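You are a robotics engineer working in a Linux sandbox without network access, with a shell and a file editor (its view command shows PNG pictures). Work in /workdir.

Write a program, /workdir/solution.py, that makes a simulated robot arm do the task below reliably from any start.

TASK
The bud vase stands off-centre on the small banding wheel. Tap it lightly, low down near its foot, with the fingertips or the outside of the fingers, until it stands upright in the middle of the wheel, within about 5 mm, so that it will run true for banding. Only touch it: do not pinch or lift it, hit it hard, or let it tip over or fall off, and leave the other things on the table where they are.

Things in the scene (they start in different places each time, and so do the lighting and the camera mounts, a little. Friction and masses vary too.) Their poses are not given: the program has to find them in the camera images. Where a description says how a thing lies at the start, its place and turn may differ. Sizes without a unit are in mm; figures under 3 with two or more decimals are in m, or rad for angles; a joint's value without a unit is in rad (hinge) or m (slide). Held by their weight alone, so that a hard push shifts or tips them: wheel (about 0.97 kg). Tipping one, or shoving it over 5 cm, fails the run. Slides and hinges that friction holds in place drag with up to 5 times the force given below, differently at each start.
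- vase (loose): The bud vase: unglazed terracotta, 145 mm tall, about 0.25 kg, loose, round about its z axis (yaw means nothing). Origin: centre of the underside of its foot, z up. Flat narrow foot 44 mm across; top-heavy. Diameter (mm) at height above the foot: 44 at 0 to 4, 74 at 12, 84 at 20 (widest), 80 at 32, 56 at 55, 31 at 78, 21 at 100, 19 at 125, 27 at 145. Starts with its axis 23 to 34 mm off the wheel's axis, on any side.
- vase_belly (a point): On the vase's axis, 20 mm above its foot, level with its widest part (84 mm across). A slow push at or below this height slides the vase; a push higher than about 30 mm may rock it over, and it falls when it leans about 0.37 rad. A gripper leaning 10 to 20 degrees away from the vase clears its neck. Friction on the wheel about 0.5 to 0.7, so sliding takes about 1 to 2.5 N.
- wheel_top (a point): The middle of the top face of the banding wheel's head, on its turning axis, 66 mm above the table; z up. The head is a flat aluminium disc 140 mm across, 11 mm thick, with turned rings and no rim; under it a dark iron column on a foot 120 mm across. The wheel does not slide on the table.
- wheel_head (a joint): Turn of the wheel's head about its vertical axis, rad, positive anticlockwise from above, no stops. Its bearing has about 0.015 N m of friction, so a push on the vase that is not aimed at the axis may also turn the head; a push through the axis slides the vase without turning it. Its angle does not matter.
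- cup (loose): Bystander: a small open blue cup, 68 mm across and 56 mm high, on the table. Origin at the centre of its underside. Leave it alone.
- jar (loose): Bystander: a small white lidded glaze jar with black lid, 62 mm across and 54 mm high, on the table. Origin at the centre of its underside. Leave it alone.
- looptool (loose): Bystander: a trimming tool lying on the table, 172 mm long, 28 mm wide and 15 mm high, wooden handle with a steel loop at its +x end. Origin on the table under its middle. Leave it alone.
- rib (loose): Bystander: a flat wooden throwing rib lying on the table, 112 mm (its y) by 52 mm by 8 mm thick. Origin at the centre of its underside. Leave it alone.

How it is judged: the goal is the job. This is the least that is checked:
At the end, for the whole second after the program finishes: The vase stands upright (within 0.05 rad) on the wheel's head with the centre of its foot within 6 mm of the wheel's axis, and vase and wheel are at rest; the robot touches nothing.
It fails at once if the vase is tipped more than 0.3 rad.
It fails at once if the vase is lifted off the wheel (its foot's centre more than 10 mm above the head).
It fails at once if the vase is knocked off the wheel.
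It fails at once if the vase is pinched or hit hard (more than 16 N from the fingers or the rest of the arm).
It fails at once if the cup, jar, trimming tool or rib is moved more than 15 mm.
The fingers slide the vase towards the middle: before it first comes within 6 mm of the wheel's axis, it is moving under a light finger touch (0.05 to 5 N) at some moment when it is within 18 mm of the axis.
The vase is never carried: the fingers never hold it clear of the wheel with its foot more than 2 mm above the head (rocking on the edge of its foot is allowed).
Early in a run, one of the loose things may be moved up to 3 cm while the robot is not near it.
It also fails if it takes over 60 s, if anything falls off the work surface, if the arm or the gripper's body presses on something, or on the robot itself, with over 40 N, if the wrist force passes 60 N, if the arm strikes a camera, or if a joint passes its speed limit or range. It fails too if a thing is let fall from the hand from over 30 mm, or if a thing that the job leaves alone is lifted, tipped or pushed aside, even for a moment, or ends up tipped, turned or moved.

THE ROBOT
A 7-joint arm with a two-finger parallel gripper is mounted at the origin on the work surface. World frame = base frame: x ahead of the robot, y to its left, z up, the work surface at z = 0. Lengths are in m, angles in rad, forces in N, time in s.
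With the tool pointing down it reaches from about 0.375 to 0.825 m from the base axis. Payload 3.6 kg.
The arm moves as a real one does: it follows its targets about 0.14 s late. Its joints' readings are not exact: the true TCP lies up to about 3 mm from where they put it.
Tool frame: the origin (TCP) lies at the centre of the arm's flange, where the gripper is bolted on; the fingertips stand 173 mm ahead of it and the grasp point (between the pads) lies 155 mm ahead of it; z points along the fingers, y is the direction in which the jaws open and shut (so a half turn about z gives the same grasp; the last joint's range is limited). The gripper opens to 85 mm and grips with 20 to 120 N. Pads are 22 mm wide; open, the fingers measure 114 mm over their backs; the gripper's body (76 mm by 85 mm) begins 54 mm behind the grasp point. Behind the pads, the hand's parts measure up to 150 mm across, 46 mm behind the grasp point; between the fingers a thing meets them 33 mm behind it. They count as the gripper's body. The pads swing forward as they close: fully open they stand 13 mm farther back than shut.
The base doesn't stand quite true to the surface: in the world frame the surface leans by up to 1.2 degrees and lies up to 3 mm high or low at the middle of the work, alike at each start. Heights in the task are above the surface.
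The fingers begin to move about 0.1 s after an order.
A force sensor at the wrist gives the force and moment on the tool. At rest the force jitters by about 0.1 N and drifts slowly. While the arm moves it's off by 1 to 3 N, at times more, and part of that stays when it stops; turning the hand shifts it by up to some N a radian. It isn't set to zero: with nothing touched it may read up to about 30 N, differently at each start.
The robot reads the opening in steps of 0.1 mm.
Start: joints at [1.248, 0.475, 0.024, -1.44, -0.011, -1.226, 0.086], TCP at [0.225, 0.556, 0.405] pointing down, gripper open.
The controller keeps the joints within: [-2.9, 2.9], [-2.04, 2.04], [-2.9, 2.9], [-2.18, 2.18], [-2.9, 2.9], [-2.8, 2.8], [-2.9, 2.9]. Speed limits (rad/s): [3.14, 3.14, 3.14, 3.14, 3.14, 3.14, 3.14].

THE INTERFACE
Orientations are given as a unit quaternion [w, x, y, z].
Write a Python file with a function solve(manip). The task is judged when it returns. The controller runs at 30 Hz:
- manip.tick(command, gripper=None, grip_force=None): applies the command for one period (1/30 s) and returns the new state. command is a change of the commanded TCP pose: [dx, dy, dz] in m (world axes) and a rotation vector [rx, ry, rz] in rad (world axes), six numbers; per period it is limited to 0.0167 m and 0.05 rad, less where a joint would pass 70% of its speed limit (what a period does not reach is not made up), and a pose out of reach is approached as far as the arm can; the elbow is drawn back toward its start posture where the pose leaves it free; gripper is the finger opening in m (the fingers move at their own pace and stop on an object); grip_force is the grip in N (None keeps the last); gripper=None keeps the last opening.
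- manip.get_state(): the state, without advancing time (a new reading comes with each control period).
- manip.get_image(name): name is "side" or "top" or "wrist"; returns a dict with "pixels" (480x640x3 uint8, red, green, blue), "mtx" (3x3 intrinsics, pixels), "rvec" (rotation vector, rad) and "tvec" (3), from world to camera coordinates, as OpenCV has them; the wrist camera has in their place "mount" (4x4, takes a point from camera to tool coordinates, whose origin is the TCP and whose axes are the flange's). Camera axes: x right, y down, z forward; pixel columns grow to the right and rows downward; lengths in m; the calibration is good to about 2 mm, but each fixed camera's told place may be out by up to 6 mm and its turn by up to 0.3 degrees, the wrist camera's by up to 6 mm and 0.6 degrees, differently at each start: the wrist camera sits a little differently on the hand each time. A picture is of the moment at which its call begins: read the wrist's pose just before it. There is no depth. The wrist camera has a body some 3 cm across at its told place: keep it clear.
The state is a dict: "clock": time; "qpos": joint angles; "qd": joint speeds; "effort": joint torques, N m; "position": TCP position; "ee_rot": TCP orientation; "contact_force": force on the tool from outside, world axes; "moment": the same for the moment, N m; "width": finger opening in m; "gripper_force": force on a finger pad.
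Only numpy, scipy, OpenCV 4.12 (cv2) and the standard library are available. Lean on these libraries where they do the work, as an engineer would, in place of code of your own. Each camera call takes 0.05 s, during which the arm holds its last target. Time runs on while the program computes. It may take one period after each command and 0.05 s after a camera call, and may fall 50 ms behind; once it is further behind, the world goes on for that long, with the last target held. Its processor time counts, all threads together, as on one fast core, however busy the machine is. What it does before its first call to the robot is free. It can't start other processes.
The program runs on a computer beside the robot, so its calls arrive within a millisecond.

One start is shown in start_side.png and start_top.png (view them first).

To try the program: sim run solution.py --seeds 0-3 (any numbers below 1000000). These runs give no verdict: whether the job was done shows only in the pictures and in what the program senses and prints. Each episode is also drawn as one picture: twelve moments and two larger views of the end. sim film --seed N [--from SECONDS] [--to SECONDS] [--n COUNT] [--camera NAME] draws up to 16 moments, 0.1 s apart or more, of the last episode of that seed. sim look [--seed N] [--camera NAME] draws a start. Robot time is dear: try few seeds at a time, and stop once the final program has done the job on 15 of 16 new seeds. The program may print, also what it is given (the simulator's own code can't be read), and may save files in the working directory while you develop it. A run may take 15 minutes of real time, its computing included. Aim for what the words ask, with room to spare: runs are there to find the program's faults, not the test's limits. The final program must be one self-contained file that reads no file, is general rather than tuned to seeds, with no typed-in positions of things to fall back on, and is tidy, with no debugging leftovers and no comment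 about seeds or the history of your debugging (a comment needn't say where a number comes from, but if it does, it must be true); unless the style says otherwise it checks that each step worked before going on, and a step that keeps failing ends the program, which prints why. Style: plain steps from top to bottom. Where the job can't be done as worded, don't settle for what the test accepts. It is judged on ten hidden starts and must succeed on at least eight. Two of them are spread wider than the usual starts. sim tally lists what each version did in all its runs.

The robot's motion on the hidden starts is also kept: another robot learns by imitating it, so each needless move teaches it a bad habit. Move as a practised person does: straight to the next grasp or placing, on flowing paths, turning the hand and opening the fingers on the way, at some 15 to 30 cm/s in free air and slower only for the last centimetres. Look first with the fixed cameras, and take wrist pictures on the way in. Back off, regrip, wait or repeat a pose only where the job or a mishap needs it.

View /workdir/start_side.png

View /workdir/start_top.png

```bash
cd /workdir; ls -la; sim --help; for c in run film look tally; do sim $c --help; done; nproc; python3 -V
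```

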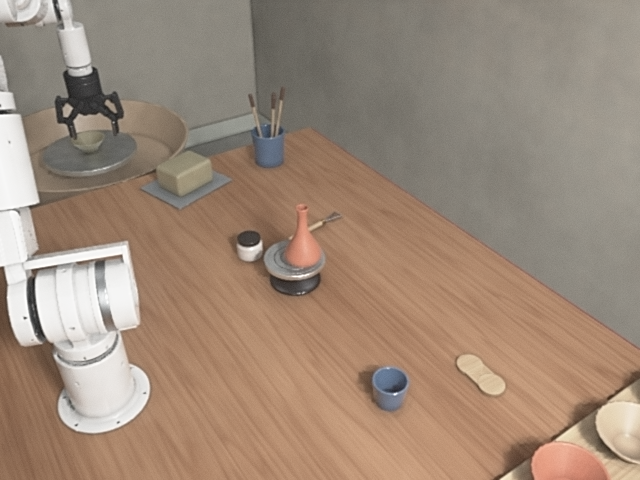

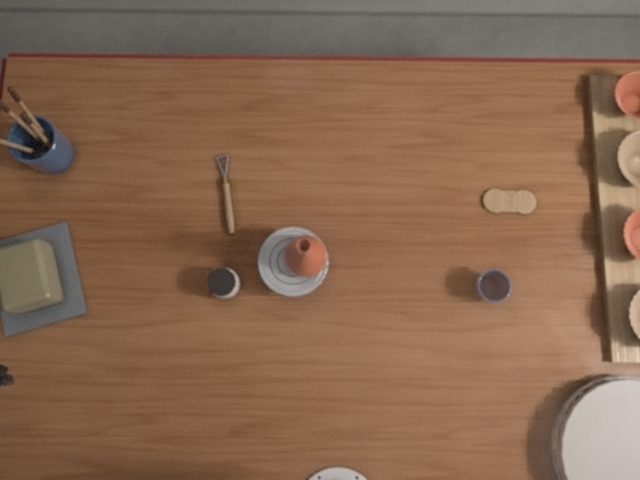

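```text
total 780
drwxr-xr-x  3 agent agent   4096 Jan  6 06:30 .
drwxr-xr-x 23 root  root    4096 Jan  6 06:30 ..
drwxr-xr-x  2 agent agent   4096 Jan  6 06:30 pics
-rw-r--r--  1 agent agent 407179 Jan  1  1970 start_side.png
-rw-r--r--  1 agent agent 375086 Jan  1  1970 start_top.png
usage: sim [-h] {run,look,film,tally} ...

positional arguments:
  {run,look,film,tally}

options:
  -h, --help            show this help message and exit
usage: sim run [-h] [--seeds SEEDS] [--film] program

positional arguments:
  program

options:
  -h, --help     show this help message and exit
  --seeds SEEDS
  --film
usage: sim film [-h] [--seed SEED] [--from START] [--to STOP] [--n N]
                [--camera CAMERA]

options:
  -h, --help       show this help message and exit
  --seed SEED
  --from START
  --to STOP
  --n N
  --camera CAMERA
usage: sim look [-h] [--seed SEED] [--camera CAMERA]

options:
  -h, --help       show this help message and exit
  --seed SEED
  --camera CAMERA
usage: sim tally [-h] [program]

positional arguments:
  program

options:
  -h, --help  show this help message and exit
4
Python 3.13.15
```

```bash
cd /workdir; for s in 1 2 3; do sim look --seed $s; done; sim look --seed 1 --camera wrist; ls pics
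```

```bash
cd /workdir; mkdir -p d; cat > grab.py <<'E'
import numpy as np, pickle, os, glob
def solve(m):
    s=m.get_state(); 
    ims={n:m.get_image(n) for n in ("top","side","wrist")}
    k=len(glob.glob('d/start*.pkl'))
    pickle.dump((s,ims),open(f'd/start{k}.pkl','wb'))
    np.set_printoptions(precision=4,suppress=True)
    if k==0:
        print(s)
    for n,i in ims.items():
        if k<2: print(n,{a:b for a,b in i.items() if a!='pixels'})
E
sim run grab.py --seeds 0-7; ls d pics
```

```text
picture: /workdir/pics/look_1.png
picture: /workdir/pics/look_2.png
picture: /workdir/pics/look_3.png
picture: /workdir/pics/look_4.png
look_1.png
look_2.png
look_3.png
look_4.png
```

```text
seed 0: ran (1.45 s)
  peaks (forces smoothed over 0.04 s; joint_speed as a share of its limit): {'wrist_N': 0.25, 'joint_speed': 0.0}
seed 1: ran (1.45 s)
  peaks (forces smoothed over 0.04 s; joint_speed as a share of its limit): {'wrist_N': 0.25, 'joint_speed': 0.0}
seed 2: ran (1.45 s)
  peaks (forces smoothed over 0.04 s; joint_speed as a share of its limit): {'wrist_N': 0.25, 'joint_speed': 0.0}
  printed:
    {'clock': 0.0, 'qpos': array([ 1.2513,  0.4756,  0.0265, -1.4438, -0.0082, -1.2285,  0.086 ]), 'qd': array([ 0.0009, -0.    ,  0.0012, -0.0007,  0.0013, -0.0004,  0.    ]), 'effort': array([ -0.4891, -47.5599,  -2.2247,  13.8216,  -1.1988,   0.2106,
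            -0.0037]), 'position': array([0.2207, 0.5566, 0.403 ]), 'ee_rot': array([ 0.0002,  0.8276,  0.5613, -0.0037]), 'contact_force': array([ -0.4542,  -4.3182, -16.948 ]), 'moment': array([ 0.1557,  0.2297, -0.0635]), 'gripper_force': 0.0, 'width': 0.085455}
    top {'mtx': array([[583.9741,   0.    , 321.6325],
           [  0.    , 583.9741, 235.4647],
           [  0.    ,   0.    ,   1.    ]]), 'rvec': array([ 2.0144, -2.2281,  0.2546]), 'tvec': array([0.0842, 0.5487, 1.1338])}
    side {'mtx': array([[623.958 ,   0.    , 328.7233],
           [  0.    , 623.958 , 247.3943],
           [  0.    ,   0.    ,   1.    ]]), 'rvec': array([ 2.1546, -0.7108,  0.3574]), 'tvec': array([-0.4334,  0.2796,  1.1733])}
    wrist {'mtx': array([[401.8871,   0.    , 319.6531],
           [  0.    , 401.8871, 239.6963],
           [  0.    ,   0.    ,   1.    ]]), 'mount': array([[-0.0016, -0.9512, -0.3085,  0.079 ],
           [ 1.    , -0.0017,  0.0002,  0.0064],
           [-0.0008, -0.3085,  0.9512,  0.0311],
           [ 0.    ,  0.    ,  0.    ,  1.    ]])}
seed 3: ran (1.45 s)
  peaks (forces smoothed over 0.04 s; joint_speed as a share of its limit): {'wrist_N': 0.25, 'joint_speed': 0.0}
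  printed:
    top {'mtx': array([[583.9741,   0.    , 321.6325],
           [  0.    , 583.9741, 235.4647],
           [  0.    ,   0.    ,   1.    ]]), 'rvec': array([ 2.1572, -2.1063,  0.1969]), 'tvec': array([0.0404, 0.5336, 1.147 ])}
    side {'mtx': array([[623.958 ,   0.    , 328.7233],
           [  0.    , 623.958 , 247.3943],
           [  0.    ,   0.    ,   1.    ]]), 'rvec': array([ 2.1369, -0.7013,  0.3635]), 'tvec': array([-0.4163,  0.2704,  1.1511])}
    wrist {'mtx': array([[401.8871,   0.    , 319.6531],
           [  0.    , 401.8871, 239.6963],
           [  0.    ,   0.    ,   1.    ]]), 'mount': array([[-0.0016, -0.9512, -0.3085,  0.079 ],
           [ 1.    , -0.0017,  0.0002,  0.0064],
           [-0.0008, -0.3085,  0.9512,  0.0311],
           [ 0.    ,  0.    ,  0.    ,  1.    ]])}
seed 4: ran (1.45 s)
  peaks (forces smoothed over 0.04 s; joint_speed as a share of its limit): {'wrist_N': 0.25, 'joint_speed': 0.0}
seed 5: ran (1.45 s)
  peaks (forces smoothed over 0.04 s; joint_speed as a share of its limit): {'wrist_N': 0.25, 'joint_speed': 0.0}
seed 6: ran (1.45 s)
  peaks (forces smoothed over 0.04 s; joint_speed as a share of its limit): {'wrist_N': 0.25, 'joint_speed': 0.0}
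seed 7: ran (1.45 s)
  peaks (forces smoothed over 0.04 s; joint_speed as a share of its limit): {'wrist_N': 0.25, 'joint_speed': 0.0}
8 run
d:
start0.pkl
start1.pkl
start2.pkl
start3.pkl
start4.pkl
start5.pkl
start6.pkl
start7.pkl

pics:
look_1.png
look_2.png
look_3.png
look_4.png
```

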